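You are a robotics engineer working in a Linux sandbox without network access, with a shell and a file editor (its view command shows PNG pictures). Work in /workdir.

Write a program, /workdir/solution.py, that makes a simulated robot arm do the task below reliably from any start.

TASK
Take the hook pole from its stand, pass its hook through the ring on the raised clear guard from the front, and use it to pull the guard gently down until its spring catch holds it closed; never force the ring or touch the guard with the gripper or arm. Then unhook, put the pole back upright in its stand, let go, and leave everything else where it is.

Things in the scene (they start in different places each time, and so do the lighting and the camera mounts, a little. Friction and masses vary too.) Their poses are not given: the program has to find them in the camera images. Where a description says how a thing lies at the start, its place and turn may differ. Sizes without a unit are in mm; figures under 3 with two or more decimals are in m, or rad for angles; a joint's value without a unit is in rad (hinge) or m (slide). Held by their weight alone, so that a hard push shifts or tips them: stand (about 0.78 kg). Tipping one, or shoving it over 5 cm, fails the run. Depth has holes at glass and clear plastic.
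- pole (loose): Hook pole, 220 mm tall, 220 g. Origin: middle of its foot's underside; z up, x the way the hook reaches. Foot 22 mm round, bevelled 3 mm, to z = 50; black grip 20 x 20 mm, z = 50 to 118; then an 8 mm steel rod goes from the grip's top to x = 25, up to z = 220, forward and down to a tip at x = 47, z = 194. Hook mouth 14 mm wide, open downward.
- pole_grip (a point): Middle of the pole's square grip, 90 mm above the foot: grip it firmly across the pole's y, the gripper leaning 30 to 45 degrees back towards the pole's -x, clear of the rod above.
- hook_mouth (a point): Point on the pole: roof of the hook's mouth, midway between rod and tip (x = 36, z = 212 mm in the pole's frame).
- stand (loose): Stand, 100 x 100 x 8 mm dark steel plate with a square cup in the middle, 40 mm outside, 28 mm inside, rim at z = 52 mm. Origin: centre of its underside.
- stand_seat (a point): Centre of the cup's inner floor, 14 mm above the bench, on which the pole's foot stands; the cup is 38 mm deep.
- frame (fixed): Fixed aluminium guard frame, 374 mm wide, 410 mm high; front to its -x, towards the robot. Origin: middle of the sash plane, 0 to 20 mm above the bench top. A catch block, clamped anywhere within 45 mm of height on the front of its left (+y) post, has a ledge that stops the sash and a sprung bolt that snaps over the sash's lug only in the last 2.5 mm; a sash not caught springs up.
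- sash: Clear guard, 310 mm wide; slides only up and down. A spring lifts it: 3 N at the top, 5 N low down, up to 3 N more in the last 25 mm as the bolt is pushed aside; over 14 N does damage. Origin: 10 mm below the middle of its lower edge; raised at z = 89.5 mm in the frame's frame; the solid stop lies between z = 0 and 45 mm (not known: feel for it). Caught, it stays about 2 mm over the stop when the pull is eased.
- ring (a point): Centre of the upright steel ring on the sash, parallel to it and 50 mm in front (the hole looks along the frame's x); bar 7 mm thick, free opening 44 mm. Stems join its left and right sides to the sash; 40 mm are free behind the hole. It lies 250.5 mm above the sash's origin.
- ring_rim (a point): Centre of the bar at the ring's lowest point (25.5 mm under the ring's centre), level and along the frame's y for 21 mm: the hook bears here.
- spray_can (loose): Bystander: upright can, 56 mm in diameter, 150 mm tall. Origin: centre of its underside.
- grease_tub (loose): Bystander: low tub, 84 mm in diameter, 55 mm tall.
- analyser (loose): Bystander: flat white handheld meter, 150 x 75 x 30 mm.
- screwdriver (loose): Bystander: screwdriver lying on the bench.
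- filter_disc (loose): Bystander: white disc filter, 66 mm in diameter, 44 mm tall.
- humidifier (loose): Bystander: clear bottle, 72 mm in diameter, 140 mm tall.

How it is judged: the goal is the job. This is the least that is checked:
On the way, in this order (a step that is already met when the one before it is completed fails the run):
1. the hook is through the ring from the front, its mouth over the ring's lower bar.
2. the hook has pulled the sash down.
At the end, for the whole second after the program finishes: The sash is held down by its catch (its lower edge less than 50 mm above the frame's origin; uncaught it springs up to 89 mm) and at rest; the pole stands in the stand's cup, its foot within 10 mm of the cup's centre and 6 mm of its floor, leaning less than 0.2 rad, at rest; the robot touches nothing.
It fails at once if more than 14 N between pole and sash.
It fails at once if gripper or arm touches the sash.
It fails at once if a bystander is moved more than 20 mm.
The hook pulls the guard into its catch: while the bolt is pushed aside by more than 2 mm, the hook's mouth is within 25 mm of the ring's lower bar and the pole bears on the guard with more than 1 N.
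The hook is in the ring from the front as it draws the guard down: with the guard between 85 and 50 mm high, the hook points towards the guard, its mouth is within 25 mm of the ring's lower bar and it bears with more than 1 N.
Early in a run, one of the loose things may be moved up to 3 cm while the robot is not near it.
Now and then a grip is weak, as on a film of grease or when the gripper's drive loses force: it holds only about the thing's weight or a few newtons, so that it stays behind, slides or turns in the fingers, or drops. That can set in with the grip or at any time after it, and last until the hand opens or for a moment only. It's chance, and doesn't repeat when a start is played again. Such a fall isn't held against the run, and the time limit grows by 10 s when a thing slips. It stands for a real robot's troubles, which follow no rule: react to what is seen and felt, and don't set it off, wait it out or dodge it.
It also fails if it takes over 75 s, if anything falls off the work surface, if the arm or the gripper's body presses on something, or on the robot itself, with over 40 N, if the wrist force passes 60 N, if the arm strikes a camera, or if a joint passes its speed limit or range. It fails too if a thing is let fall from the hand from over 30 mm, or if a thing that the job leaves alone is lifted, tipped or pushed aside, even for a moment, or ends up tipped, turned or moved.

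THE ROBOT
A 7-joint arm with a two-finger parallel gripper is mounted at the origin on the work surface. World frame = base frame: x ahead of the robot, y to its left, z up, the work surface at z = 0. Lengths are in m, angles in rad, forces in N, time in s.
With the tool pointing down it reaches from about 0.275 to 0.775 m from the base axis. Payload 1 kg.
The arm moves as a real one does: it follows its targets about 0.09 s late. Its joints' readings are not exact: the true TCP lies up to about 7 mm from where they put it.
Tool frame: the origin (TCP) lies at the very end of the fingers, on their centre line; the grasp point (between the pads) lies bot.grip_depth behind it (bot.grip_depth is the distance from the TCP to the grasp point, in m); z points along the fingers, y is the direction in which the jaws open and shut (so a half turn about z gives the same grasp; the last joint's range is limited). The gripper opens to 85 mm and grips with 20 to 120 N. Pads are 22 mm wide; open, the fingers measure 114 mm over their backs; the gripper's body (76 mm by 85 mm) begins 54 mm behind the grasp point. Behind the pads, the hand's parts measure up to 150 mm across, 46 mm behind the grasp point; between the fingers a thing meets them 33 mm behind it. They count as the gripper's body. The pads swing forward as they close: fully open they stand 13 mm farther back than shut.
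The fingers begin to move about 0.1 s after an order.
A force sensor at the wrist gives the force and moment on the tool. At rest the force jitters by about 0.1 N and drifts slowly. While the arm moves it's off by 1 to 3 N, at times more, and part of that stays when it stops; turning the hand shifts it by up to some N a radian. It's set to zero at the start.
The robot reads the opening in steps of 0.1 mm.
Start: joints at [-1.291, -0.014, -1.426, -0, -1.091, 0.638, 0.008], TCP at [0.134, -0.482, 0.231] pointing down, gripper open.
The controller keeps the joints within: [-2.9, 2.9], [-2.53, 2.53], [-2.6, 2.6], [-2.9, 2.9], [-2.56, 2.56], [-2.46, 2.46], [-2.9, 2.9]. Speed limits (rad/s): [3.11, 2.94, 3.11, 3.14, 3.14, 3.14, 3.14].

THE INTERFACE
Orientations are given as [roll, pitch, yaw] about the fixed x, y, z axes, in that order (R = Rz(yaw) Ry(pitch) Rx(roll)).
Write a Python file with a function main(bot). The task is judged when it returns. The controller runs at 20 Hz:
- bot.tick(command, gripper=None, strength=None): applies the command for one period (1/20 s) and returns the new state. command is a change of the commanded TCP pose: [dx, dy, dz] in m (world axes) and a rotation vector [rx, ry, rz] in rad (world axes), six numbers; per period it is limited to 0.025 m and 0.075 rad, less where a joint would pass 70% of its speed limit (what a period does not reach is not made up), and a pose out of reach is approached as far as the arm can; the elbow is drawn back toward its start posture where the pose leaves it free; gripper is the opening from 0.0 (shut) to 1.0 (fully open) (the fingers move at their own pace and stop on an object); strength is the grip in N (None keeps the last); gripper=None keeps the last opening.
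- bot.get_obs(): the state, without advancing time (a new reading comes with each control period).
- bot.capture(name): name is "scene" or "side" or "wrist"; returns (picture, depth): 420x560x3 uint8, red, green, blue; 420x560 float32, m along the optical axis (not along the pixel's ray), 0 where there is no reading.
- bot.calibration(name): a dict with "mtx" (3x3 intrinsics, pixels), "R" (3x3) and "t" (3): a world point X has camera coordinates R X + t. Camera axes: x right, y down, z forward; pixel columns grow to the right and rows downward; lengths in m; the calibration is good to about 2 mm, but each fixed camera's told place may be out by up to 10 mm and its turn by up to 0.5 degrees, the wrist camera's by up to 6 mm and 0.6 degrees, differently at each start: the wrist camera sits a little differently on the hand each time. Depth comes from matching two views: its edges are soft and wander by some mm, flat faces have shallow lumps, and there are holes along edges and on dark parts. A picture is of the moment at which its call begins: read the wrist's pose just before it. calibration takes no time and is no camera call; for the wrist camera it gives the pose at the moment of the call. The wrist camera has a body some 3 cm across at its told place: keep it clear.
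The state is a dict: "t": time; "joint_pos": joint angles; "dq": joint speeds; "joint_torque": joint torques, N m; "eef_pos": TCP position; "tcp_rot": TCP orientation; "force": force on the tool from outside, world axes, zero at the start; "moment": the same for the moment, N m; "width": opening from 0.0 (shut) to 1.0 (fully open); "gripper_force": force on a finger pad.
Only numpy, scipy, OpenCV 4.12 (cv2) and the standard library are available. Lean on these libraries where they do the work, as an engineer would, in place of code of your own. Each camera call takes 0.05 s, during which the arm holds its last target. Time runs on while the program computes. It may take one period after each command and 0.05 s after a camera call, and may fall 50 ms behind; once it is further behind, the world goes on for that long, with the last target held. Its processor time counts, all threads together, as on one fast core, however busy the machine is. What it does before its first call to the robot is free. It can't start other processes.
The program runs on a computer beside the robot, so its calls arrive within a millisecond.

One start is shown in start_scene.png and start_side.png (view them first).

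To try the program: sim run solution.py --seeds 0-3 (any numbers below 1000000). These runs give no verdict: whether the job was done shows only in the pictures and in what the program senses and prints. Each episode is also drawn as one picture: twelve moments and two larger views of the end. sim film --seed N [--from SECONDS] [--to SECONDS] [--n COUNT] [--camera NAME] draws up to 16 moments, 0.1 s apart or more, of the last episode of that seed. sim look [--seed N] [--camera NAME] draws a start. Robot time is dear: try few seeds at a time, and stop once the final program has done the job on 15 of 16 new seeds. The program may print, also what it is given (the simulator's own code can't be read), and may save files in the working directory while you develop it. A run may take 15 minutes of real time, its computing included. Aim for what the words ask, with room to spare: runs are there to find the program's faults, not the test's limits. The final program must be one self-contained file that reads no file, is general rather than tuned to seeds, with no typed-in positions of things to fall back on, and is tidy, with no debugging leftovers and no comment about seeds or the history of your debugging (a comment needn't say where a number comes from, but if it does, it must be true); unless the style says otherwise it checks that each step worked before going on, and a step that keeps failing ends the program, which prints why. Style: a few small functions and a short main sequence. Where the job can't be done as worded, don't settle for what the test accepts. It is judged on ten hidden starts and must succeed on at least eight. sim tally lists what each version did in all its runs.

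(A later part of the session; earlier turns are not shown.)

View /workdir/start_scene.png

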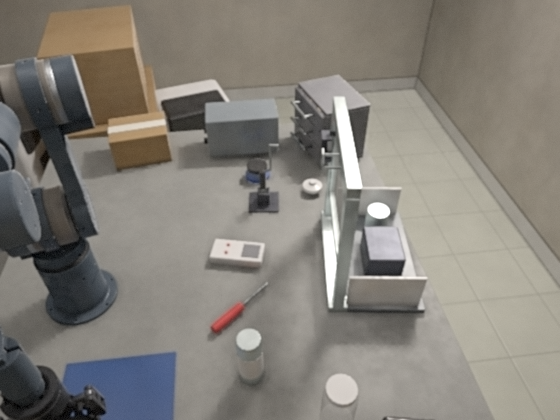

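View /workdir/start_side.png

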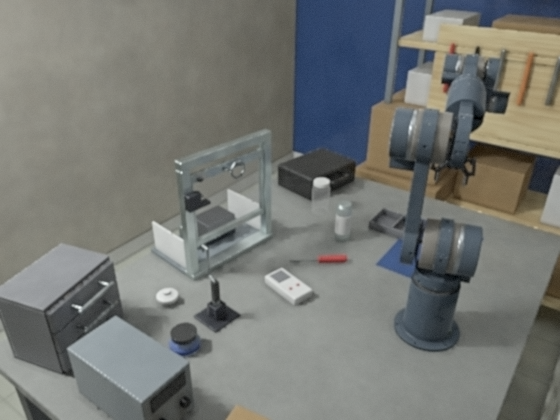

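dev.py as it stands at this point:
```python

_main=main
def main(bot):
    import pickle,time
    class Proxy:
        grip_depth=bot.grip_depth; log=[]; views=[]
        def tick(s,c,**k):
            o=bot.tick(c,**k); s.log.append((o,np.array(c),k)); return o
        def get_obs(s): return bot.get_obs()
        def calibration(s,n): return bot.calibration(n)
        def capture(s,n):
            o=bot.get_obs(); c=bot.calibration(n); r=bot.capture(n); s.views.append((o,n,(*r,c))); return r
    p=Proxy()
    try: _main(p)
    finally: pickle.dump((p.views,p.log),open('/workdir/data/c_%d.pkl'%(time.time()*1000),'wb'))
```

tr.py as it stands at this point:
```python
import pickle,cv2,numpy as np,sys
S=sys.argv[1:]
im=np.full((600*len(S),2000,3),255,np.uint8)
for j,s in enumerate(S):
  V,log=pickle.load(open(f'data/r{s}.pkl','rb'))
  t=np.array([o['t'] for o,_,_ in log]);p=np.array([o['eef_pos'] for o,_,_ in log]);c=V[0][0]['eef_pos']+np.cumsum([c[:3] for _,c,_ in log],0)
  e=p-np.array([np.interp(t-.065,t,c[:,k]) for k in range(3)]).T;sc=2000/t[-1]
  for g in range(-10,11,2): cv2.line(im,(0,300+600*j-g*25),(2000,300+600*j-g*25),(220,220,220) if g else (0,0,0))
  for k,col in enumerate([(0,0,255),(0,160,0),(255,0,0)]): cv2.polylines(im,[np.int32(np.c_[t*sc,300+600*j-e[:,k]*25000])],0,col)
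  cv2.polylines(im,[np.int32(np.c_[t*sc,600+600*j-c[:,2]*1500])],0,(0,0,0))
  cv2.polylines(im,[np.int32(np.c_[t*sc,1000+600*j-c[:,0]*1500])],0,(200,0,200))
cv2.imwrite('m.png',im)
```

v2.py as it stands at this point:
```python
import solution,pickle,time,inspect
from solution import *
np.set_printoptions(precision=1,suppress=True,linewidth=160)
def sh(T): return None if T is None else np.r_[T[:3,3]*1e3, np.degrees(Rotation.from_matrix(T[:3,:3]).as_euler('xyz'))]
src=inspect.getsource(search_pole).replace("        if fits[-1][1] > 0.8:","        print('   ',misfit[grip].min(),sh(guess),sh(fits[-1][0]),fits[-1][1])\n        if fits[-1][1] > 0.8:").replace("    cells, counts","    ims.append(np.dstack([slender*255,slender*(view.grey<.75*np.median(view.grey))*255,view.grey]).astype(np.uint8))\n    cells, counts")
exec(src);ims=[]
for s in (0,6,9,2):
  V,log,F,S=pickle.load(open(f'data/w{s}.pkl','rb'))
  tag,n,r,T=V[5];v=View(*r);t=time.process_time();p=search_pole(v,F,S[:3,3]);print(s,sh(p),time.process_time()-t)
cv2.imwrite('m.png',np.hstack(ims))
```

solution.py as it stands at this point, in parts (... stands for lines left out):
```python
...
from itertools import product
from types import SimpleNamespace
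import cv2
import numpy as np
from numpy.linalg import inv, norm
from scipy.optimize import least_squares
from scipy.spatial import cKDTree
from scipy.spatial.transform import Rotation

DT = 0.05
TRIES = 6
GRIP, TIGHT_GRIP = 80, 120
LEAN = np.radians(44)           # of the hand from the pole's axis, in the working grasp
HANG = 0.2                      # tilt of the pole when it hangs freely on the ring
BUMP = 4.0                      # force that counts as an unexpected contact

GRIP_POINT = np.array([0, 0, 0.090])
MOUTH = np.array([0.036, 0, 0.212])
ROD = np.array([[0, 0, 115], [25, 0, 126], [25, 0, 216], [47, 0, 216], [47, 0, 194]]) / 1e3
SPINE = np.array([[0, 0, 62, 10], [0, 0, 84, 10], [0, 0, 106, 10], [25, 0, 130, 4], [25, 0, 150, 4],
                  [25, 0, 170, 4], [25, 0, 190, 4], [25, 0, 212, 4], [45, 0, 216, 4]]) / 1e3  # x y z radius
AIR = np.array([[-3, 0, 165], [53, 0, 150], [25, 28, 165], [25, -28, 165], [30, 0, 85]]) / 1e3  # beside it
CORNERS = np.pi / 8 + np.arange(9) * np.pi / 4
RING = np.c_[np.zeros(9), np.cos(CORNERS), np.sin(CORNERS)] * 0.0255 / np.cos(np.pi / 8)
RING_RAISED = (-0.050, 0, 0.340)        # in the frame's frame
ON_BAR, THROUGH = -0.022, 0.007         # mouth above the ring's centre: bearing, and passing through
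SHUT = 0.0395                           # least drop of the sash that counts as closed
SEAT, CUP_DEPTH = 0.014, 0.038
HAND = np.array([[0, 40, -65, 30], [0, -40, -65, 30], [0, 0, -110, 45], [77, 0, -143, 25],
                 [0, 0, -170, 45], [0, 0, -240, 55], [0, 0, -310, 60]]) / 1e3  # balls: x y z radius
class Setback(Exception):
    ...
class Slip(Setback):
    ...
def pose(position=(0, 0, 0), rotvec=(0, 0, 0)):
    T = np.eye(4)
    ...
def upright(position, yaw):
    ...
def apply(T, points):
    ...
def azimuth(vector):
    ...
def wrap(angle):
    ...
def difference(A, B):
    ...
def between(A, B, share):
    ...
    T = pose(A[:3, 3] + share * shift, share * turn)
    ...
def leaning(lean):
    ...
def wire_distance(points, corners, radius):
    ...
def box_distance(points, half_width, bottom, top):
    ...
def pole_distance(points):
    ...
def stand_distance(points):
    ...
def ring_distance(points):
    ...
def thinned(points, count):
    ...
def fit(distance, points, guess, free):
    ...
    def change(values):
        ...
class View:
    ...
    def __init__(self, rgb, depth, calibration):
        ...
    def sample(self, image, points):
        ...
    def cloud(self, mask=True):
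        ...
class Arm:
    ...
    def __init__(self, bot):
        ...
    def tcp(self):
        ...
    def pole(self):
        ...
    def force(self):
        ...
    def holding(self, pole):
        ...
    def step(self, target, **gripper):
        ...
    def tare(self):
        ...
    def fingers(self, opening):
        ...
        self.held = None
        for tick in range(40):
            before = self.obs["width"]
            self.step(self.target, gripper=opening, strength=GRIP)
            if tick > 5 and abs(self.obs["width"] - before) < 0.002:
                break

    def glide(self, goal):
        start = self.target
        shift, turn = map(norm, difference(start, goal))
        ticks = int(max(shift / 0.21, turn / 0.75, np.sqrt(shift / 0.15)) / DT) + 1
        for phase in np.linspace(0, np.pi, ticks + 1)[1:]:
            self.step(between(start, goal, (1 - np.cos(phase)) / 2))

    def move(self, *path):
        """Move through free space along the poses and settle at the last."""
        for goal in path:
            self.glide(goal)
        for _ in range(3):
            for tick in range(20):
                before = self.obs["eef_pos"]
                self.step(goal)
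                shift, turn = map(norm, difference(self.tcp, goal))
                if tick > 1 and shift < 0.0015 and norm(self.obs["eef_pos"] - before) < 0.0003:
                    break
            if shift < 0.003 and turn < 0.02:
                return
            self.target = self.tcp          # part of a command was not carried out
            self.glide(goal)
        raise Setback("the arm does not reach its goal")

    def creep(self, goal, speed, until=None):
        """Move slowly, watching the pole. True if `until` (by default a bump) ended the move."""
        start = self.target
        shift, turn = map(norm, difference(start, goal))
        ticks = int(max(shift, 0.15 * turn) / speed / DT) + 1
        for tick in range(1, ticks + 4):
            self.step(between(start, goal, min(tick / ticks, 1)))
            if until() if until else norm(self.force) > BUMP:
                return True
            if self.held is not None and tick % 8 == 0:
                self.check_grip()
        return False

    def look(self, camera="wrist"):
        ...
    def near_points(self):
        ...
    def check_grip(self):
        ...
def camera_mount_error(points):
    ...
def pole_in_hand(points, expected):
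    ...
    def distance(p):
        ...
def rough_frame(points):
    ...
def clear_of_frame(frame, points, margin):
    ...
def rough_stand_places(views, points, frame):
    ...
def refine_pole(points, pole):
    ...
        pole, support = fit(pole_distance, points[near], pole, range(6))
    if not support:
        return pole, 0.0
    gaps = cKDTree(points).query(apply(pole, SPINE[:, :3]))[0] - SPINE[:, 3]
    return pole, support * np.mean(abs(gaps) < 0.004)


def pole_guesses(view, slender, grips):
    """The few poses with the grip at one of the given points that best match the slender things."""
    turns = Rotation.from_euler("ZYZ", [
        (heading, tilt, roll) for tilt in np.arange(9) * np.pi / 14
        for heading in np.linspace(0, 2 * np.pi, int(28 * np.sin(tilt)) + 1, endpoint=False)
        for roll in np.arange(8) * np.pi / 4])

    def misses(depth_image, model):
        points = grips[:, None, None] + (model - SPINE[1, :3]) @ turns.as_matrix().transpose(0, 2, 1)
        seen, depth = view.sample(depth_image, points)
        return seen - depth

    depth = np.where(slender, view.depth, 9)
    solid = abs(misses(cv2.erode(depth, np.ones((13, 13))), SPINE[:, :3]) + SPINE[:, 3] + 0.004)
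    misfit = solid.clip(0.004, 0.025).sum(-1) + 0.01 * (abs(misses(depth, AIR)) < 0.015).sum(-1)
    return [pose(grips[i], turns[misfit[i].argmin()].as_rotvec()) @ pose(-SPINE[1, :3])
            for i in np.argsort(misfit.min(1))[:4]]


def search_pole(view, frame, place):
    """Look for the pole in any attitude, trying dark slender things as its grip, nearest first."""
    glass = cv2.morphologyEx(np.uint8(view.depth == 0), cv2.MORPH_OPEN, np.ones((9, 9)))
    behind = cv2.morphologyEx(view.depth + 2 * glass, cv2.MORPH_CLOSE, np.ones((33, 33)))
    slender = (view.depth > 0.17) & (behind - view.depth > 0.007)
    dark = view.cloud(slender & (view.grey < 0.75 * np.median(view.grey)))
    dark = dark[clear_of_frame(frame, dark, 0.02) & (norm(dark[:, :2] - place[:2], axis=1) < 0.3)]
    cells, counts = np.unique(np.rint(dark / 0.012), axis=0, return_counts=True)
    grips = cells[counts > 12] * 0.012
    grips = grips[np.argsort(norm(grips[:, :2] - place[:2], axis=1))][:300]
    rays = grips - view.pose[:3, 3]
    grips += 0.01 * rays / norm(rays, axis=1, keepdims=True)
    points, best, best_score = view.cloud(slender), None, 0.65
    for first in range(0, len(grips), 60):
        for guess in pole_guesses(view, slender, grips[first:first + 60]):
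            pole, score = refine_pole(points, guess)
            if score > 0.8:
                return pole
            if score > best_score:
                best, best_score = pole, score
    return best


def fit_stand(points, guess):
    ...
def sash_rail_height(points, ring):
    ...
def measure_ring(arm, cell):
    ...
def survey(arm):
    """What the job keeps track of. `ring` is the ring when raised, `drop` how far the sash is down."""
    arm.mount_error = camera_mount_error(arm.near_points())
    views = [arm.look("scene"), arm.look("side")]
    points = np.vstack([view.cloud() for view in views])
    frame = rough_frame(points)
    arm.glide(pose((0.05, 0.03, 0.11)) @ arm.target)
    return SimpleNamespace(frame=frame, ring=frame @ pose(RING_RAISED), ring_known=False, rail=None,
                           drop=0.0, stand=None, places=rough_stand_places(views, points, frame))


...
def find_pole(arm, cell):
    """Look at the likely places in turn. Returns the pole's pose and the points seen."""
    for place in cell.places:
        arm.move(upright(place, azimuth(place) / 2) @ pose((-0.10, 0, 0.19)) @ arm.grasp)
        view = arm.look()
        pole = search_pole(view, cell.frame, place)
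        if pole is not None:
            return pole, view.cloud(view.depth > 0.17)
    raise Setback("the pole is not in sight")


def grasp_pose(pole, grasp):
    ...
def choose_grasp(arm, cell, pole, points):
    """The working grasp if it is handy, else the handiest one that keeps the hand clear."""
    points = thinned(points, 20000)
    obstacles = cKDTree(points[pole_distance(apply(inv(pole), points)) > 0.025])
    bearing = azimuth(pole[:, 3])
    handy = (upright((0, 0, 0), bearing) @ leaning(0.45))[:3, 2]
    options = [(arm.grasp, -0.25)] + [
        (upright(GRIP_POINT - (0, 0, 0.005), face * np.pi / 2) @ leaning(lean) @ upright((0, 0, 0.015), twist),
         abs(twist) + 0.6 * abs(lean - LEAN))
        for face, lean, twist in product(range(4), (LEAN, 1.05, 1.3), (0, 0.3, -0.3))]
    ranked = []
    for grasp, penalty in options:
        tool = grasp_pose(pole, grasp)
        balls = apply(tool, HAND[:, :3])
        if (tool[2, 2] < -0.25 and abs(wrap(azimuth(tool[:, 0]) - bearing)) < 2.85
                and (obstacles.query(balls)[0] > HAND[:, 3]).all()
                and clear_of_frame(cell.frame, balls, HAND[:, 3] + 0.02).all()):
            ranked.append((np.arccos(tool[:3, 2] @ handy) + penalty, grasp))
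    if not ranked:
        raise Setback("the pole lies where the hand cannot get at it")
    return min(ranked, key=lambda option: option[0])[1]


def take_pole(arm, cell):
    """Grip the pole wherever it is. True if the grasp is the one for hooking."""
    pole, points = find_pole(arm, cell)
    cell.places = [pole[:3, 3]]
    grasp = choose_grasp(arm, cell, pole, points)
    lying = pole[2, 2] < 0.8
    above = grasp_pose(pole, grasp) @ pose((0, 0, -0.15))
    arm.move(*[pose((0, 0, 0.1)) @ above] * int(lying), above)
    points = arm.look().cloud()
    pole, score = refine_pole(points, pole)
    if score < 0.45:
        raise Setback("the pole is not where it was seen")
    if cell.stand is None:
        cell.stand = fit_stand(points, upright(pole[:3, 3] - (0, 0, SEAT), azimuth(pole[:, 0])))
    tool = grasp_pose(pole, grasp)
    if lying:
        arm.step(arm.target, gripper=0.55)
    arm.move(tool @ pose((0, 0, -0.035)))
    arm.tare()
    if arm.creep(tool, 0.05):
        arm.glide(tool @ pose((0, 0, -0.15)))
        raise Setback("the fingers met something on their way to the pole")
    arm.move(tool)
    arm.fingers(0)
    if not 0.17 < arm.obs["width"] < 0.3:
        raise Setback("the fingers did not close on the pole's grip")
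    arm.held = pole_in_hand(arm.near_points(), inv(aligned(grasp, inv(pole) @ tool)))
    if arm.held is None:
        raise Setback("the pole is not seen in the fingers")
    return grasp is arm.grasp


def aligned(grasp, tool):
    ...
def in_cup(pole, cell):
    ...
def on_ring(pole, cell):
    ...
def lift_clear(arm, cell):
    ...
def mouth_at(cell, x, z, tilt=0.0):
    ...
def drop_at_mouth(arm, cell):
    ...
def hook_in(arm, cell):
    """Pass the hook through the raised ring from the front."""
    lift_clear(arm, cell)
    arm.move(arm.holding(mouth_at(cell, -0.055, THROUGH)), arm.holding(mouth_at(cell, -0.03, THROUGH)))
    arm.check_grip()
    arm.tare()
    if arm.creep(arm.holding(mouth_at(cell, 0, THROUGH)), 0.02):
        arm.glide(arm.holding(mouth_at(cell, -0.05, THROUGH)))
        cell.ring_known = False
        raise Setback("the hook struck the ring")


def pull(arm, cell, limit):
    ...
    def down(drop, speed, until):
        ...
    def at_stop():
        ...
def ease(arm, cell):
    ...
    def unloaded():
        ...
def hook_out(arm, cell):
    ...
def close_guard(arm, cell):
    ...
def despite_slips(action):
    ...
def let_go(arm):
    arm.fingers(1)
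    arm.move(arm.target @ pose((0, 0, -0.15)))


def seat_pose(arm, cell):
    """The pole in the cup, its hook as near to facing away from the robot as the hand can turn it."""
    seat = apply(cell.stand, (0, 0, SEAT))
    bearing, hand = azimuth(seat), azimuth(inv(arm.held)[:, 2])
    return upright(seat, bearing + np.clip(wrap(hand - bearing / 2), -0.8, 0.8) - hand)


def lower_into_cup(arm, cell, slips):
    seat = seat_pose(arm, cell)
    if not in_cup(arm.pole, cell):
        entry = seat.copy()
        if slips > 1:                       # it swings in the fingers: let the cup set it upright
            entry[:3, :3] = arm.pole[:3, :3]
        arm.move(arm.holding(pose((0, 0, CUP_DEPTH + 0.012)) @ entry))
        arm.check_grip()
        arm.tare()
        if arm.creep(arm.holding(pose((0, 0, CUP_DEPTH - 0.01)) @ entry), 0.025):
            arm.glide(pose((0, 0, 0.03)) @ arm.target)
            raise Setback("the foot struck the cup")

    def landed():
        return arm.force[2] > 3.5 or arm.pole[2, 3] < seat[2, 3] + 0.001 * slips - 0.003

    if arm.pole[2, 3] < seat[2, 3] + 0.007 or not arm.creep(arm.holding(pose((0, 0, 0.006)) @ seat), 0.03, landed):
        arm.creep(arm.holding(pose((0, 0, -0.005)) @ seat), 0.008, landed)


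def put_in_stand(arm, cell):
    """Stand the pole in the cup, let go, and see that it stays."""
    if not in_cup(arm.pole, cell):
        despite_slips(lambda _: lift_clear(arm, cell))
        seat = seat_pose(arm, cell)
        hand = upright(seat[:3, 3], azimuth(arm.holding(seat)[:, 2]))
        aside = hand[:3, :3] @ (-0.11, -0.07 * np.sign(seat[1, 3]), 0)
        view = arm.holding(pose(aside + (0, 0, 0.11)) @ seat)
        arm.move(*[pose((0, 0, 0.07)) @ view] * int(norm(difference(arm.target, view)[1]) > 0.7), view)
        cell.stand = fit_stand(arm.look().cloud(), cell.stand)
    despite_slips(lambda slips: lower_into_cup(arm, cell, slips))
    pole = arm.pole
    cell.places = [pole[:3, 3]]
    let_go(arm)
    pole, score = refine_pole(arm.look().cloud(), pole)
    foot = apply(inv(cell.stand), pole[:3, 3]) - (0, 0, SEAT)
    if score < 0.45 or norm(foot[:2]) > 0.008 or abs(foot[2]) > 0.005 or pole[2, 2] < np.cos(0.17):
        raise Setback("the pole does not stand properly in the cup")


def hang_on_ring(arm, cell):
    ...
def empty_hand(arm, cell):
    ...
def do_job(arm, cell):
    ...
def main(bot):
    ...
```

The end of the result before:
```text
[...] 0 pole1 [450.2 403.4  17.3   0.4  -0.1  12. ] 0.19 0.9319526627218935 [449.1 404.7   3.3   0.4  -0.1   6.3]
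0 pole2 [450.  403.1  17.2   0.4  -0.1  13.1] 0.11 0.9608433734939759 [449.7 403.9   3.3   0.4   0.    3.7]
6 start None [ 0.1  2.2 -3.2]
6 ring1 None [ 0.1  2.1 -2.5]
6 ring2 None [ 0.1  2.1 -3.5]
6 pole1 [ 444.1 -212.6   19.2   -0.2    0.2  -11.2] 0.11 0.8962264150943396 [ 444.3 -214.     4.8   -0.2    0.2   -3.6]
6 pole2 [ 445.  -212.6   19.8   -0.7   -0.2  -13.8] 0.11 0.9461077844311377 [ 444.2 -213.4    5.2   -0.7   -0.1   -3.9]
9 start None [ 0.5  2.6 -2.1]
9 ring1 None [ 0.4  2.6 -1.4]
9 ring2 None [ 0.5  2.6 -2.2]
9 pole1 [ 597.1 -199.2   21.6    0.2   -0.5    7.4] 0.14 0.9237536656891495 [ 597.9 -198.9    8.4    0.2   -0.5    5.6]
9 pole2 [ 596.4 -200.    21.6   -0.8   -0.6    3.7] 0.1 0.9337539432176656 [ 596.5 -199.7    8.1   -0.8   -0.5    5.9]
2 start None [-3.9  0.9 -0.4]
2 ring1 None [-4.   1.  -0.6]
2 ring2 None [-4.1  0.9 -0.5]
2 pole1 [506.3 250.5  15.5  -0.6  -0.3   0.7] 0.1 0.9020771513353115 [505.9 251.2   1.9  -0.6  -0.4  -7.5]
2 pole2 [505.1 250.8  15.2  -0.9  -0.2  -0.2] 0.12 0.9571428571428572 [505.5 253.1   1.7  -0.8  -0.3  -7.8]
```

```bash
cd /workdir; python3 - <<'E'
s=open('solution.py').read()
s=s.replace("seat[2, 3] + 0.001 * slips - 0.003","seat[2, 3] + (0.002 if slips else -0.003)")
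open('solution.py','w').write(s)
E
cat > dev.py <<'E'

_main=main
def _trace(name):
    f=globals()[name]
    def g(arm,*a):
        t=arm.obs['t']
        try: return f(arm,*a)
        finally: TR.append(f"{name}:{t:.1f}-{arm.obs['t']:.1f}"); SP.append((name,t,arm.obs['t'],arm.zero.copy()))
    globals()[name]=g
TR=[];SP=[]
for _n in 'measure_ring find_pole take_pole hook_in pull ease hook_out put_in_stand lower_into_cup hang_on_ring let_go'.split(): _trace(_n)
def main(bot):
    import pickle,time
    class Proxy:
        grip_depth=bot.grip_depth; log=[]; views=[]; t0=None; done=False
        def tick(s,c,**k):
            if FAULT and not s.done:
                t=bot.get_obs()['t']; after,delay,dur,opening=FAULT
                sp=[x for x in SP if x[0]==after]
                if sp and t>=sp[0][2]+delay:
                    if s.t0 is None: s.t0=t; print('FAULT at',t)
                    if (k.get('gripper') or 0)>0.5: s.done=True
                    elif t<s.t0+dur: k=dict(k,gripper=opening)
                    else: k=dict(k,gripper=0); s.done=True
            o=bot.tick(c,**k); s.log.append((o,np.array(c),k)); return o
        def get_obs(s): return bot.get_obs()
        def calibration(s,n): return bot.calibration(n)
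        def capture(s,n):
            o=bot.get_obs(); c=bot.calibration(n); r=bot.capture(n); s.views.append((o,n,(*r,c))); return r
    p=Proxy()
    try: _main(p)
    finally:
        print(' '.join(TR))
        t=np.array([o['t'] for o,_,_ in p.log]);F=np.array([o['force'] for o,_,_ in p.log]);Q=np.array([o['joint_pos'] for o,_,_ in p.log])
        print('peak',[(n,round(float(norm(F[(t>a+(0.5 if n=='pull' else 0))&(t<=b)]-z,axis=1).max(initial=0)),1)) for n,a,b,z in SP if n in('pull','ease','lower_into_cup')],'q',abs(Q).max(0).round(2))
        pickle.dump((p.views,p.log,SP),open('/workdir/data/c_%d.pkl'%(time.time()*1000),'wb'))
E
cat > go.sh <<'E'
#!/bin/bash
# go.sh FAULT seeds...
f=$1; shift
(cat solution.py; echo "FAULT=$f"; cat dev.py) > run1.py
for s in "$@"; do sim run run1.py --seeds $s | grep -v '^1 run'; mv data/c_* data/r$s.pkl; done
E
chmod +x go.sh; ./go.sh None 1 3 5 9
```

```text
seed 1: stopped at 95.01 s: out of time (95.01 s, 0.93 s of it while the program computed)
  peaks (forces smoothed over 0.04 s; joint_speed as a share of its limit): {'wrist_N': 9.87, 'joint_speed': 0.67}
  printed:
    measure_ring:1.1-4.2 find_pole:4.2-6.0 take_pole:4.2-12.8 lower_into_cup:12.8-13.9 let_go:13.9-15.8 put_in_stand:12.8-15.8 find_pole:15.8-19.1 take_pole:15.8-25.8 lower_into_cup:25.8-26.2 let_go:26.2-28.1 put_in_stand:25.8-28.1 find_pole:28.1-31.3 take_pole:28.1-38.2 lower_into_cup:38.2-38.7 let_go:38.7-40.6 put_in_stand:38.2-40.6 find_pole:40.6-43.9 take_pole:40.6-51.0 lower_into_cup:51.0-51.2 let_go:51.2-53.1 put_in_stand:51.0-53.1 find_pole:53.1-57.2 take_pole:53.1-64.5 lower_into_cup:64.5-65.4 let_go:65.4-67.2 put_in_stand:64.5-67.2 find_pole:67.2-70.5 take_pole:67.2-76.7 lower_into_cup:76.7-76.8 let_go:76.8-79.3 put_in_stand:76.7-79.3 find_pole:79.3-82.5 take_pole:79.3-89.7 lower_into_cup:89.7-89.9 let_go:89.9-92.4 put_in_stand:89.7-92.4 find_pole:92.4-95.0 take_pole:92.4-95.0
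    peak [('lower_into_cup', 3.2), ('lower_into_cup', 7.2), ('lower_into_cup', 8.5), ('lower_into_cup', 4.9), ('lower_into_cup', 3.3), ('lower_into_cup', 7.0), ('lower_into_cup', 4.6)] q [1.39 1.08 2.46 1.15 1.49 1.66 2.56]
seed 1 drawn, picture: /workdir/pics/film_20_1.png
seed 3: stopped at 24.64 s: the arm or the gripper's body pressed on something with over 40 N (gripper body on pole_c2) (24.64 s, 0.51 s of it while the program computed)
  peaks (forces smoothed over 0.04 s; joint_speed as a share of its limit): {'wrist_N': 55.79, 'joint_speed': 0.67}
  printed:
    21.3 s: the arm does not reach its goal
    measure_ring:1.1-3.6 find_pole:3.6-7.1 take_pole:3.6-14.0 put_in_stand:14.0-21.3 lower_into_cup:24.0-24.6 put_in_stand:21.3-24.6
    peak [('lower_into_cup', 54.5)] q [1.29 0.84 2.1  0.82 1.24 0.82 1.63]
seed 3 drawn, picture: /workdir/pics/film_21_3.png
seed 5: ran (73.37 s, 5.82 s of it while the program computed)
  peaks (forces smoothed over 0.04 s; joint_speed as a share of its limit): {'wrist_N': 0.95, 'joint_speed': 0.71}
  printed:
    15.9 s: the pole is not in sight
    27.0 s: the pole is not in sight
    38.0 s: the pole is not in sight
    49.0 s: the pole is not in sight
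    60.2 s: the pole is not in sight
    71.5 s: the pole is not in sight
    giving up: too many setbacks
    measure_ring:1.1-4.0 find_pole:4.0-15.9 take_pole:4.0-15.9 find_pole:15.9-27.0 take_pole:15.9-27.0 find_pole:27.0-38.0 take_pole:27.0-38.0 find_pole:38.0-49.0 take_pole:38.0-49.0 find_pole:49.0-60.2 take_pole:49.0-60.2 find_pole:60.2-71.5 take_pole:60.2-71.5
    peak [] q [1.43 1.37 2.31 0.7  1.65 0.82 0.96]
seed 5 drawn, picture: /workdir/pics/film_22_5.png
seed 9: ran (25.33 s, 1.73 s of it while the program computed)
  peaks (forces smoothed over 0.04 s; joint_speed as a share of its limit): {'wrist_N': 5.88, 'joint_speed': 0.67}
  printed:
    17.0 s: the pole is not in sight
    18.3 s: the pole is not in sight
    19.6 s: the pole is not in sight
    20.9 s: the pole is not in sight
    22.3 s: the pole is not in sight
    23.6 s: the pole is not in sight
    giving up: too many setbacks
    measure_ring:1.1-3.8 find_pole:3.8-4.8 take_pole:3.8-11.8 lower_into_cup:11.8-11.9 let_go:11.9-13.7 put_in_stand:11.8-13.7 find_pole:13.7-17.0 take_pole:13.7-17.0 find_pole:17.0-18.3 take_pole:17.0-18.3 find_pole:18.3-19.6 take_pole:18.3-19.6 find_pole:19.6-20.9 take_pole:19.6-20.9 find_pole:20.9-22.3 take_pole:20.9-22.3 find_pole:22.3-23.6 take_pole:22.3-23.6
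    peak [('lower_into_cup', 5.5)] q [1.29 0.69 2.08 0.79 1.22 0.82 1.91]
seed 9 drawn, picture: /workdir/pics/film_23_9.png
```

```bash
cd /workdir; cat > h.py <<'E'
import solution,pickle,time,inspect
from solution import *
np.set_printoptions(precision=1,suppress=True,linewidth=160)
def sh(T): return None if T is None else np.r_[T[:3,3]*1e3, np.degrees(Rotation.from_matrix(T[:3,:3]).as_euler('xyz'))]
def tcp(o): return pose(o["eef_pos"], Rotation.from_euler("xyz", o["tcp_rot"]).as_rotvec())
def load(s):
    V,log,SP=pickle.load(open(f'data/r{s}.pkl','rb'))
    vs=[View(*V[i][2]) for i in(1,2)];P=np.vstack([v.cloud() for v in vs]);F=rough_frame(P)
    return V,log,SP,F,rough_stand_places(vs,P,F)
G=pose(GRIP_POINT) @ leaning(LEAN) @ pose((0, 0, .0187))
def dbg():
    src=inspect.getsource(search_pole).replace("            if score > 0.8:","            print('   ',first,sh(guess),sh(pole),round(score,2))\n            if score > 0.8:").replace("    cells, counts","    ims.append(np.vstack([np.dstack([slender*255,slender*(view.grey<.75*np.median(view.grey))*255,view.grey]),np.dstack([view.grey]*3)]).astype(np.uint8))\n    cells, counts")
    exec(src,globals()); return search_pole
ims=[]
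E
cat > v2.py <<'E'
from h import *
import h
sp=dbg()
for s,t in ((1,6),(3,7.1),(5,6),(9,17)):
  V,log,SP,F,pl=load(s);t=[x for x in SP if x[0]=='find_pole'][s==9][2]
  o,n,r=V[4] if s!=9 else [v for v in V if v[0]['t']<t][-1];v=View(*r);p=sp(v,F,pl[0]);print(s,o['t'],sh(p))
  if p is not None:
    P=thinned(v.cloud(v.depth>.17),20000);P=P[pole_distance(apply(inv(p),P))>.025];b=apply(p@G,HAND[:,:3]);d,i=cKDTree(P).query(b);print((d-HAND[:,3])*1e3,apply(inv(p),P[i])*1e3)
cv2.imwrite('m.png',np.hstack(h.ims))
E
OMP_NUM_THREADS=1 python3 v2.py
```

View /workdir/m.png

View /workdir/pics/film_21_3.png

```text
    0 [411.1 337.4  14.6   0.    0.    0. ] [418.7 340.7  18.5   0.9  -0.   -8. ] 0.92
1 6.0 [418.7 340.7  18.5   0.9  -0.   -8. ]
[ 38.2  55.9  32.4  38.5 -26.8 -22.7  42. ] [[ -33.3 -105.5  142.3]
 [-112.    43.5   91.8]
 [-113.4    3.4  214.6]
 [ -92.9   13.5  229.9]
 [-113.4    3.4  214.6]
 [-128.3   -3.2  229.4]
 [-128.3   -3.2  229.4]]
    0 [ 591.4  141.2  282.6  -90.    -0.  -152.1] [ 622.2  145.7  284.2  -90.4    2.6 -177.3] 0.11
    0 [600.3 146.6 301.2 180.  -77.1 -77.1] [ 628.7   24.   283.8   88.5  -86.4 -175.3] 0.22
    0 [600.4 159.  301.  180.  -77.1 -77.1] [ 622.3  146.8  284.1  -96.1  -87.3 -171.3] 0.11
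    0 [567.6 228.4  14.7   0.    0.    0. ] [570.4 244.2  22.6   1.1  -0.1 -10. ] 0.87
3 5.55 [570.4 244.2  22.6   1.1  -0.1 -10. ]
[54.  45.9 17.5 56.7 -7.8 31.8 89.9] [[  38.5   -0.9  100.2]
 [-103.4   55.5  102.2]
 [ -94.7   35.7  196.4]
 [ -94.7   35.7  196.4]
 [ -94.7   35.7  196.4]
 [ -94.7   35.7  196.4]
 [-116.3  -76.9  203.8]]
    0 [ 399.5 -229.2   14.7    0.     0.     0. ] [ 405.6 -223.1   17.7    0.1   -0.    -6.5] 0.92
5 6.9 [ 405.6 -223.1   17.7    0.1   -0.    -6.5]
[21.5 33.4 17.6 43.9  3.5 12.7 63.7] [[ -71.2  -66.3  144.1]
 [ -55.9   89.4  155.2]
 [-123.3   -4.2  138.2]
 [ -87.1  -39.5  238.8]
 [-119.6   43.2  182.1]
 [ -95.   -33.7  248.2]
 [ -95.   -33.7  248.2]]
    0 [ 587.9 -184.6   15.1    0.     0.     0. ] [ 595.1 -191.7   19.8   -0.3   -0.2    2.7] 0.93
9 13.6583 [ 595.1 -191.7   19.8   -0.3   -0.2    2.7]
[ 31.5  34.   51.2  55.6  72.  111.4 160. ] [[  27.4  -54.6  118.4]
 [ -54.    95.3  147.1]
 [ -54.    95.3  147.1]
 [  30.1  -34.2  192.8]
 [ -50.9   96.2  160.3]
 [ -50.    97.3  162.8]
 [-121.3  122.6  135.9]]
```

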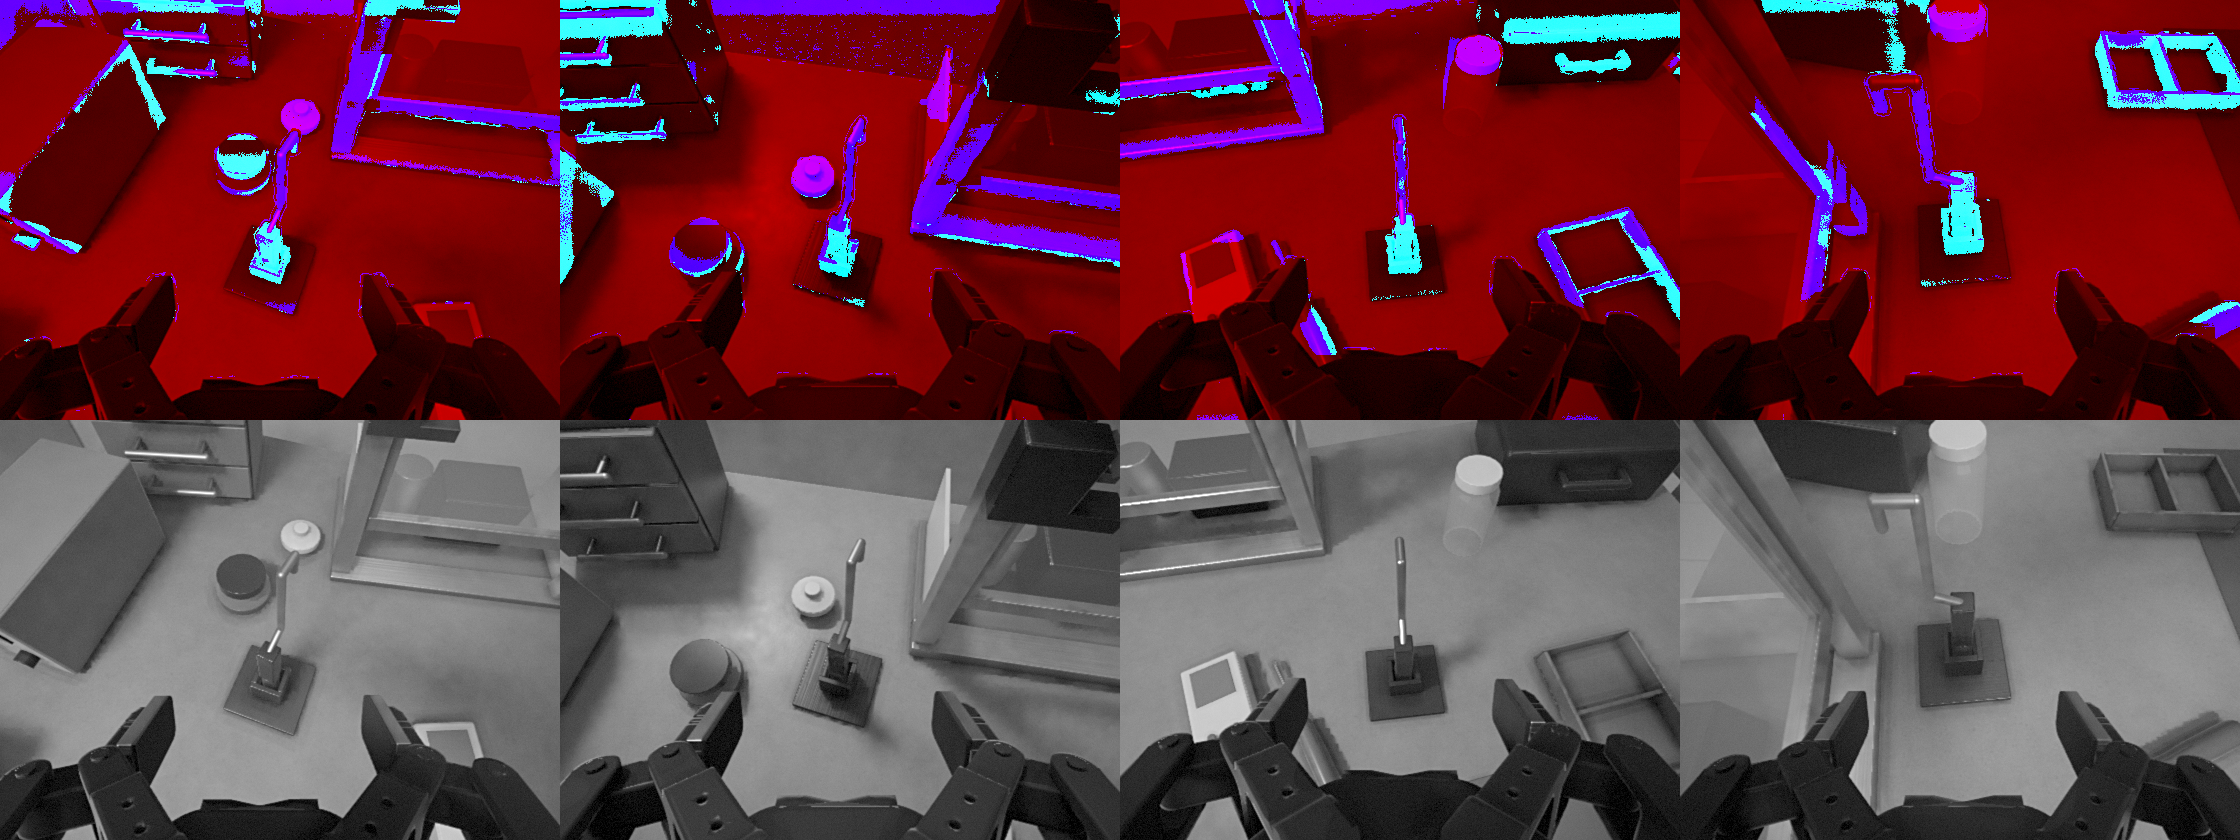

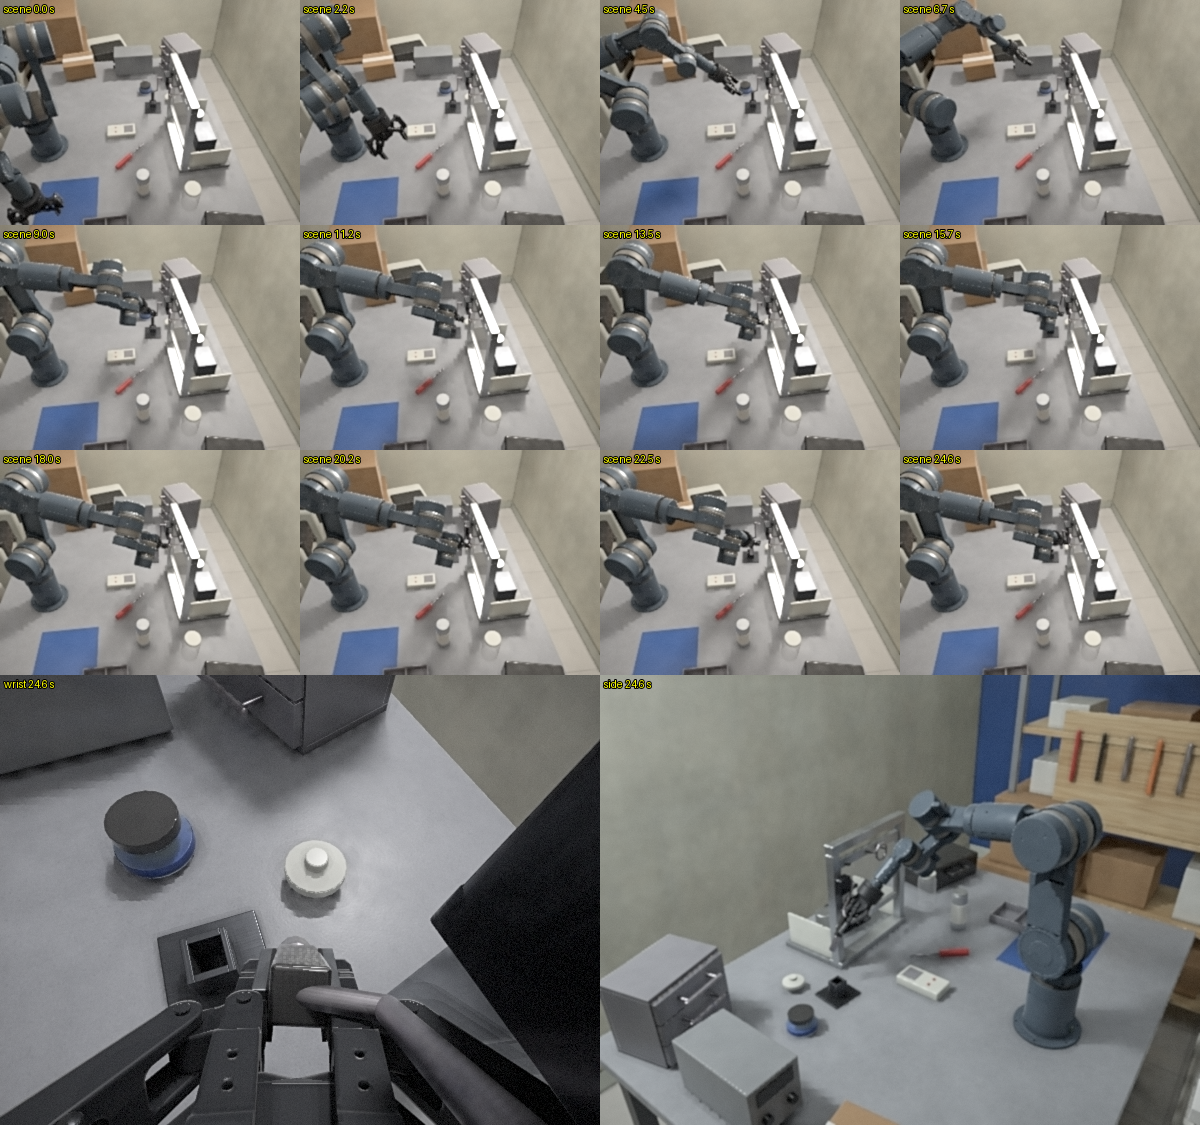

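```bash
cd /workdir; cat > v2.py <<'E'
from h import *
import h
sp=dbg()
V,log,SP,F,pl=load(5)
print(pl,[(round(o['t'],1),n) for o,n,r in V[:10]])
v=View(*V[0][2]);e=camera_mount_error(apply(inv(tcp(V[0][0])),v.cloud(v.depth<.19)))
o,n,r=V[4];v=View(*r);v.pose[:3,3]-=tcp(o)[:3,:3]@e;p=sp(v,F,pl[0]);print(sh(p))
for o,c,k in log[75:140:2]: print(round(o['t'],2),o['eef_pos']*1e3,c[:3]*1e3,o['joint_pos'].round(2).tolist(),abs(o['dq']).max())
E
OMP_NUM_THREADS=1 python3 v2.py
```

```text
[array([ 0.4, -0.2,  0. ]), array([0.6, 0.4, 0. ]), array([ 0.4, -0.1,  0. ])] [(0.0, 'wrist'), (0.1, 'scene'), (0.1, 'side'), (4.0, 'wrist'), (6.9, 'wrist'), (11.7, 'wrist'), (15.9, 'wrist'), (17.3, 'wrist'), (22.8, 'wrist'), (27.0, 'wrist')]
    0 [ 314.2 -415.1   16.   -90.   -45.   170.7] [ 314.9 -417.6   34.3  -92.5   -6.6  176.1] 0.18
    0 [ 314.2 -403.    15.9  -90.   -45.   170.7] [ 320.9 -421.6   18.3  -85.4   -8.2  165.1] 0.05
    0 [ 331.7 -383.5   15.7   90.   -45.   -21.7] [ 337.5 -377.    24.    89.4  -13.7  -24.8] 0.16
    0 [ 331.7 -395.7   15.8   90.   -45.   -21.7] [ 334.2 -387.3   19.    85.7   -4.9  -24.2] 0.18
None
3.95 [531.6   9.8 327. ] [0. 0. 0.] [0.16, -0.71, -1.98, -0.19, -1.06, 0.06, 0.26] 0.023555083155147455
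4.05 [532.2   9.8 327.1] [0. 0. 0.] [0.17, -0.71, -1.98, -0.19, -1.06, 0.06, 0.26] 0.007021385384334147
4.2 [532.4   9.7 327.1] [-1.9 -1.8 -0.4] [0.17, -0.71, -1.98, -0.19, -1.06, 0.06, 0.26] 0.01923711901469124
4.3 [530.8   6.9 325.1] [-4.3 -4.1 -0.9] [0.16, -0.71, -1.99, -0.19, -1.07, 0.06, 0.26] 0.16967436821977694
4.4 [521.9  -1.  322. ] [-6.6 -6.2 -1.4] [0.14, -0.74, -2.0, -0.18, -1.08, 0.05, 0.24] 0.40185350429897476
4.5 [509.  -13.2 319.6] [-8.5 -8.  -1.8] [0.11, -0.79, -2.03, -0.16, -1.11, 0.04, 0.21] 0.5459843031001953
4.6 [492.2 -28.9 316.4] [-10.1  -9.5  -2.1] [0.05, -0.85, -2.06, -0.12, -1.14, 0.03, 0.16] 0.6568394921316615
4.7 [472.3 -47.5 312.2] [-11.1 -10.5  -2.4] [-0.03, -0.92, -2.1, -0.08, -1.18, 0.01, 0.09] 0.9259126195516193
4.8 [450.1 -68.  307.5] [-11.7 -11.   -2.5] [-0.14, -0.99, -2.14, -0.01, -1.23, 0.0, 0.0] 1.3001604967481704
4.9 [426.7 -89.7 302.7] [-11.7 -11.   -2.5] [-0.29, -1.07, -2.17, 0.09, -1.28, -0.0, -0.13] 1.7487190131166415
5.0 [ 404.4 -112.3  299.1] [-11.1 -10.5  -2.4] [-0.48, -1.13, -2.2, 0.22, -1.33, 0.0, -0.28] 2.126724191205339
5.1 [ 382.3 -133.5  294.4] [-10.1  -9.5  -2.1] [-0.7, -1.19, -2.24, 0.35, -1.37, 0.04, -0.44] 2.204404715294256
5.2 [ 362.3 -152.7  290.1] [-8.5 -8.  -1.8] [-0.92, -1.23, -2.26, 0.47, -1.41, 0.08, -0.59] 2.1441933396848065
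5.3 [ 344.5 -170.   286.3] [-6.6 -6.2 -1.4] [-1.12, -1.26, -2.29, 0.57, -1.44, 0.12, -0.73] 1.78174593633098
5.4 [ 330.2 -184.   283.4] [-4.3 -4.1 -0.9] [-1.27, -1.27, -2.3, 0.64, -1.47, 0.16, -0.82] 1.2299128321025528
5.5 [ 320.8 -192.8  281.6] [-1.9 -1.8 -0.4] [-1.37, -1.27, -2.31, 0.68, -1.49, 0.18, -0.89] 0.6736376154552136
5.6 [ 316.6 -196.7  281.7] [0. 0. 0.] [-1.41, -1.27, -2.31, 0.69, -1.5, 0.18, -0.92] 0.18021071324025226
5.7 [ 316.5 -194.7  280.7] [0. 0. 0.] [-1.41, -1.27, -2.31, 0.7, -1.51, 0.18, -0.92] 0.05781002967705103
5.8 [ 316.9 -192.   278.9] [0. 0. 0.] [-1.41, -1.26, -2.31, 0.7, -1.52, 0.18, -0.93] 0.05038780192024404
5.9 [ 317.4 -191.4  278.7] [0. 0. 0.] [-1.41, -1.26, -2.31, 0.7, -1.52, 0.18, -0.93] 0.05869285845186251
6.0 [ 317.6 -191.6  279.9] [0. 0. 0.] [-1.41, -1.26, -2.3, 0.7, -1.53, 0.17, -0.93] 0.050996779842073924
6.1 [ 317.8 -191.7  280.8] [0. 0. 0.] [-1.41, -1.25, -2.3, 0.7, -1.53, 0.17, -0.93] 0.04698303376312597
6.2 [ 317.8 -191.7  281.1] [0. 0. 0.] [-1.41, -1.25, -2.3, 0.7, -1.53, 0.16, -0.93] 0.043812567701222986
6.3 [ 317.9 -191.7  281.2] [0. 0. 0.] [-1.41, -1.25, -2.3, 0.7, -1.54, 0.16, -0.93] 0.04214789213426082
6.4 [ 317.9 -191.7  281.3] [0. 0. 0.] [-1.41, -1.24, -2.29, 0.7, -1.54, 0.15, -0.93] 0.04044083729273172
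6.5 [ 318.  -191.7  281.4] [0. 0. 0.] [-1.41, -1.24, -2.29, 0.7, -1.54, 0.15, -0.93] 0.03951768760424741
6.6 [ 318.  -191.7  281.4] [-0.6 -0.5 -0.2] [-1.41, -1.24, -2.29, 0.7, -1.55, 0.14, -0.93] 0.03342033166607023
6.7 [ 317.4 -191.8  281.1] [-0.6 -0.5 -0.2] [-1.42, -1.24, -2.29, 0.7, -1.55, 0.14, -0.94] 0.13019410099033132
6.8 [ 315.9 -193.6  280.7] [0. 0. 0.] [-1.43, -1.24, -2.29, 0.7, -1.55, 0.14, -0.95] 0.06384903446956387
6.9 [ 315.4 -194.1  280.4] [0. 0. 0.] [-1.43, -1.23, -2.29, 0.7, -1.56, 0.14, -0.95] 0.031647254850486424
7.28 [ 315.4 -194.1  280.6] [0.4 1.4 0. ] [-1.43, -1.23, -2.29, 0.7, -1.56, 0.13, -0.95] 0.034622209728296105
7.38 [ 316.1 -192.2  280.3] [1.  3.3 0. ] [-1.43, -1.23, -2.29, 0.7, -1.57, 0.13, -0.94] 0.10545635358233159
7.48 [ 319.1 -185.4  281.3] [1.5 5.1 0. ] [-1.41, -1.24, -2.29, 0.7, -1.58, 0.12, -0.93] 0.2536043934576749
```

```bash
cd /workdir; cat > ed.py <<'E'
s=open('solution.py').read()
def rep(a,b):
    global s
    assert s.count(a)==1,a
    s=s.replace(a,b)
a=s.index('def pole_guesses');b=s.index('def search_pole')
s=s[:a]+'''def pole_guesses(view, slender, grips):
    """The few poses with the grip near one of the given points that best match the slender things."""
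    depth = np.where(slender, view.depth, 9)

    def misfit(grips, turns, blur):
        def misses(image, model):
            seen, own = view.sample(image, grips[..., None, :] + (model - SPINE[1, :3]) @ turns.swapaxes(-1, -2))
            return seen - own

        solid = misses(cv2.erode(depth, np.ones((blur, blur))), SPINE[:, :3]) + SPINE[:, 3] + blur * 3e-4
        return abs(solid).clip(blur * 4e-4, 0.02).sum(-1) + 0.01 * (abs(misses(depth, AIR)) < 0.012).sum(-1)

    turns = Rotation.from_euler("ZYZ", [
        (heading, tilt, roll) for tilt in np.arange(9) * np.pi / 14
        for heading in np.linspace(0, 2 * np.pi, int(28 * np.sin(tilt)) + 1, endpoint=False)
        for roll in np.arange(8) * np.pi / 4]).as_matrix()
    turns = turns[misfit(grips[:, None], turns, 13).argmin(1)]
    jitter = np.random.default_rng(0).normal(size=(2, 300, 3))
    each = np.arange(len(grips))
    for size, blur in ((1, 7), (0.4, 3)):
        grips = grips[:, None] + size * 0.005 * jitter[0]
        turns = turns[:, None] @ Rotation.from_rotvec(size * jitter[1] * (0.08, 0.08, 0.3)).as_matrix()
        misfits = misfit(grips, turns, blur)
        grips, turns = grips[each, misfits.argmin(1)], turns[each, misfits.argmin(1)]
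    return [pose(grips[i], Rotation.from_matrix(turns[i]).as_rotvec()) @ pose(-SPINE[1, :3])
            for i in np.argsort(misfits.min(1))[:3]]


'''+s[b:]
rep("len(grips), 60)","len(grips), 50)");rep("first + 60","first + 50")
a=s.index('    def glide');b=s.index('    def creep')
s=s[:a]+'''    def glide(self, goal):
        """Move smoothly through free space; the base joint sets the pace close to the base."""
        start, force = self.target, self.obs["force"]
        shift, turn = map(norm, difference(start, goal))
        swing = abs(wrap(azimuth(apply(goal, WRIST)) - azimuth(apply(start, WRIST))))
        ticks = int(max(shift / 0.24, turn / 0.8, swing / 0.7, np.sqrt(shift / 0.17)) / DT) + 1
        trail = [start]
        for phase in np.linspace(0, np.pi, ticks + 1)[1:]:
            trail.append(between(start, goal, (1 - np.cos(phase)) / 2))
            self.step(trail[-1])
            if norm(self.obs["force"] - force) > 12 + 3 * turn:
                for target in trail[:-8:-1]:
                    self.step(target)
                raise Setback("the arm ran into something")

    def move(self, *path, tolerance=0.006):
        """Glide along the poses and settle at the last."""
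        for goal in path:
            self.glide(goal)
        for _ in range(3):
            for tick in range(16):
                before = self.obs["eef_pos"]
                self.step(goal)
                shift, turn = map(norm, difference(self.tcp, goal))
                if tick > 1 and shift < tolerance and norm(self.obs["eef_pos"] - before) < 0.0004:
                    break
            if shift < tolerance + 0.002 and turn < 0.025:
                return
            self.target = self.tcp          # part of a command was not carried out
            self.glide(goal)
        raise Setback("the arm does not reach its goal")

'''+s[b:]
rep("HAND = np","WRIST = (0, 0, -0.3)                    # in the tool frame, roughly\nHAND = np")
rep("BUMP = 4.0 ","FINE = 0.0015                   # how closely the arm must settle before close work\nBUMP = 4.0 ")
rep("pose((-0.10, 0, 0.19)) @ arm.grasp)","pose((-0.07, 0, 0.27)) @ leaning(0.62))")
rep("points = thinned(points, 20000)","points = thinned(points, 40000)")
rep("(obstacles.query(balls)[0] > HAND[:, 3]).all()","obstacles.query_ball_point(balls, HAND[:, 3], return_length=True).max() < 15")
rep("view.cloud(view.depth > 0.17)\n","view.cloud(smooth(view.depth) & (view.depth > 0.17))\n")
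rep("def pole_guesses",'''def smooth(depth):
    """Pixels away from depth edges, where stray points float between near and far."""
    return cv2.morphologyEx(cv2.medianBlur(depth, 3), cv2.MORPH_GRADIENT, np.ones((5, 5))) < 0.02


def pole_guesses''')
rep("grasp) @ pose((0, 0, -0.15))\n    arm.move(*","grasp) @ pose((0, 0, -0.135))\n    arm.move(*")
rep("    arm.move(tool)\n","    arm.move(tool, tolerance=FINE)\n")
rep("tool @ pose((0, 0, -0.035))","tool @ pose((0, 0, -0.03))")
rep("arm.holding(mouth_at(cell, -0.03, THROUGH)))\n    arm.check","arm.holding(mouth_at(cell, -0.03, THROUGH)),\n             tolerance=FINE)\n    arm.check")
rep("CUP_DEPTH + 0.012)) @ entry))","CUP_DEPTH + 0.012)) @ entry), tolerance=FINE)")
rep("arm.move(arm.target @ pose((0, 0, -0.15)))","arm.move(arm.target @ pose((0, 0, -0.135)))")
rep('''    tool = grasp_pose(pole, grasp)
    if lying:''','''    tool = grasp_pose(pole, grasp)
    if cell.facing is None:
        cell.facing = azimuth(tool[:, 2])
    if lying:''')
rep("drop=0.0, stand=None, places=rough","drop=0.0, stand=None, facing=None,\n                           places=rough")
a=s.index('    """The pole in the cup, its hook');b=s.index('def lower_into')
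s=s[:a]+'''    """The pole in the cup, turned as near to the way it was first gripped as the hand can manage."""
    hand = azimuth(inv(arm.held)[:, 2])
    return upright(apply(cell.stand, (0, 0, SEAT)), cell.facing + np.clip(hand, -0.8, 0.8) - hand)


'''+s[b:]
a=s.index('        hand = upright(seat');b=s.index('        arm.move(*[pose((0, 0, 0.07))')
s=s[:a]+'''        x, y, _ = apply(inv(cell.frame), seat[:3, 3])
        aside = cell.frame[:3, :3] @ (min(-0.11, -0.16 - x), -0.06 * np.sign(y), 0.11)
        view = arm.holding(pose(aside) @ seat)
'''+s[b:]
open('solution.py','w').write(s)
E
python3 ed.py; cat > v2.py <<'E'
from h import *
rng=np.random.default_rng(1)
from types import SimpleNamespace as N
for s in (1,3,5,9):
  V,log,SP,F,pl=load(s)
  ids=[4]+([i for i,v in enumerate(V) if 13.5<v[0]['t']<17.5] if s==9 else [])
  for i in ids:
    o,n,r=V[i];out=[];t=time.process_time()
    for k in range(6):
      v=View(*r);v.pose[:3,3]+=rng.normal(size=3)*.004;p=search_pole(v,F,pl[0]+rng.normal(size=3)*.02)
      out.append(None if p is None else choose_grasp(N(grasp=G),N(frame=F),p,v.cloud(smooth(v.depth)&(v.depth>.17))) is G)
    print(s,o['t'],out,sh(p),(time.process_time()-t)/6)
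E
OMP_NUM_THREADS=1 python3 v2.py
```

```text
1 6.0 [True, True, True, True, True, True] [427.1 336.3  17.    0.9  -0.   -8. ] 0.17021877033333332
3 5.55 [True, True, True, True, True, True] [571.3 246.7  16.    1.   -0.2  -9.9] 0.16754173566666666
5 6.9 [True, True, True, True, True, True] [ 404.8 -220.4   22.5    0.     0.1   -7.1] 0.1626376213333333
9 4.75 [True, True, True, None, True, True] [ 597.9 -203.9   18.1   -0.8   -0.8    2.7] 0.1887967496666667
9 13.6583 [True, True, True, True, True, True] [ 589.1 -188.4   17.5   -0.4   -0.4    2.4] 0.15891717049999995
9 16.9583 [True, True, True, True, True, True] [ 598.9 -204.1   21.2   -1.4   -0.5    1.8] 0.16672299049999997
```

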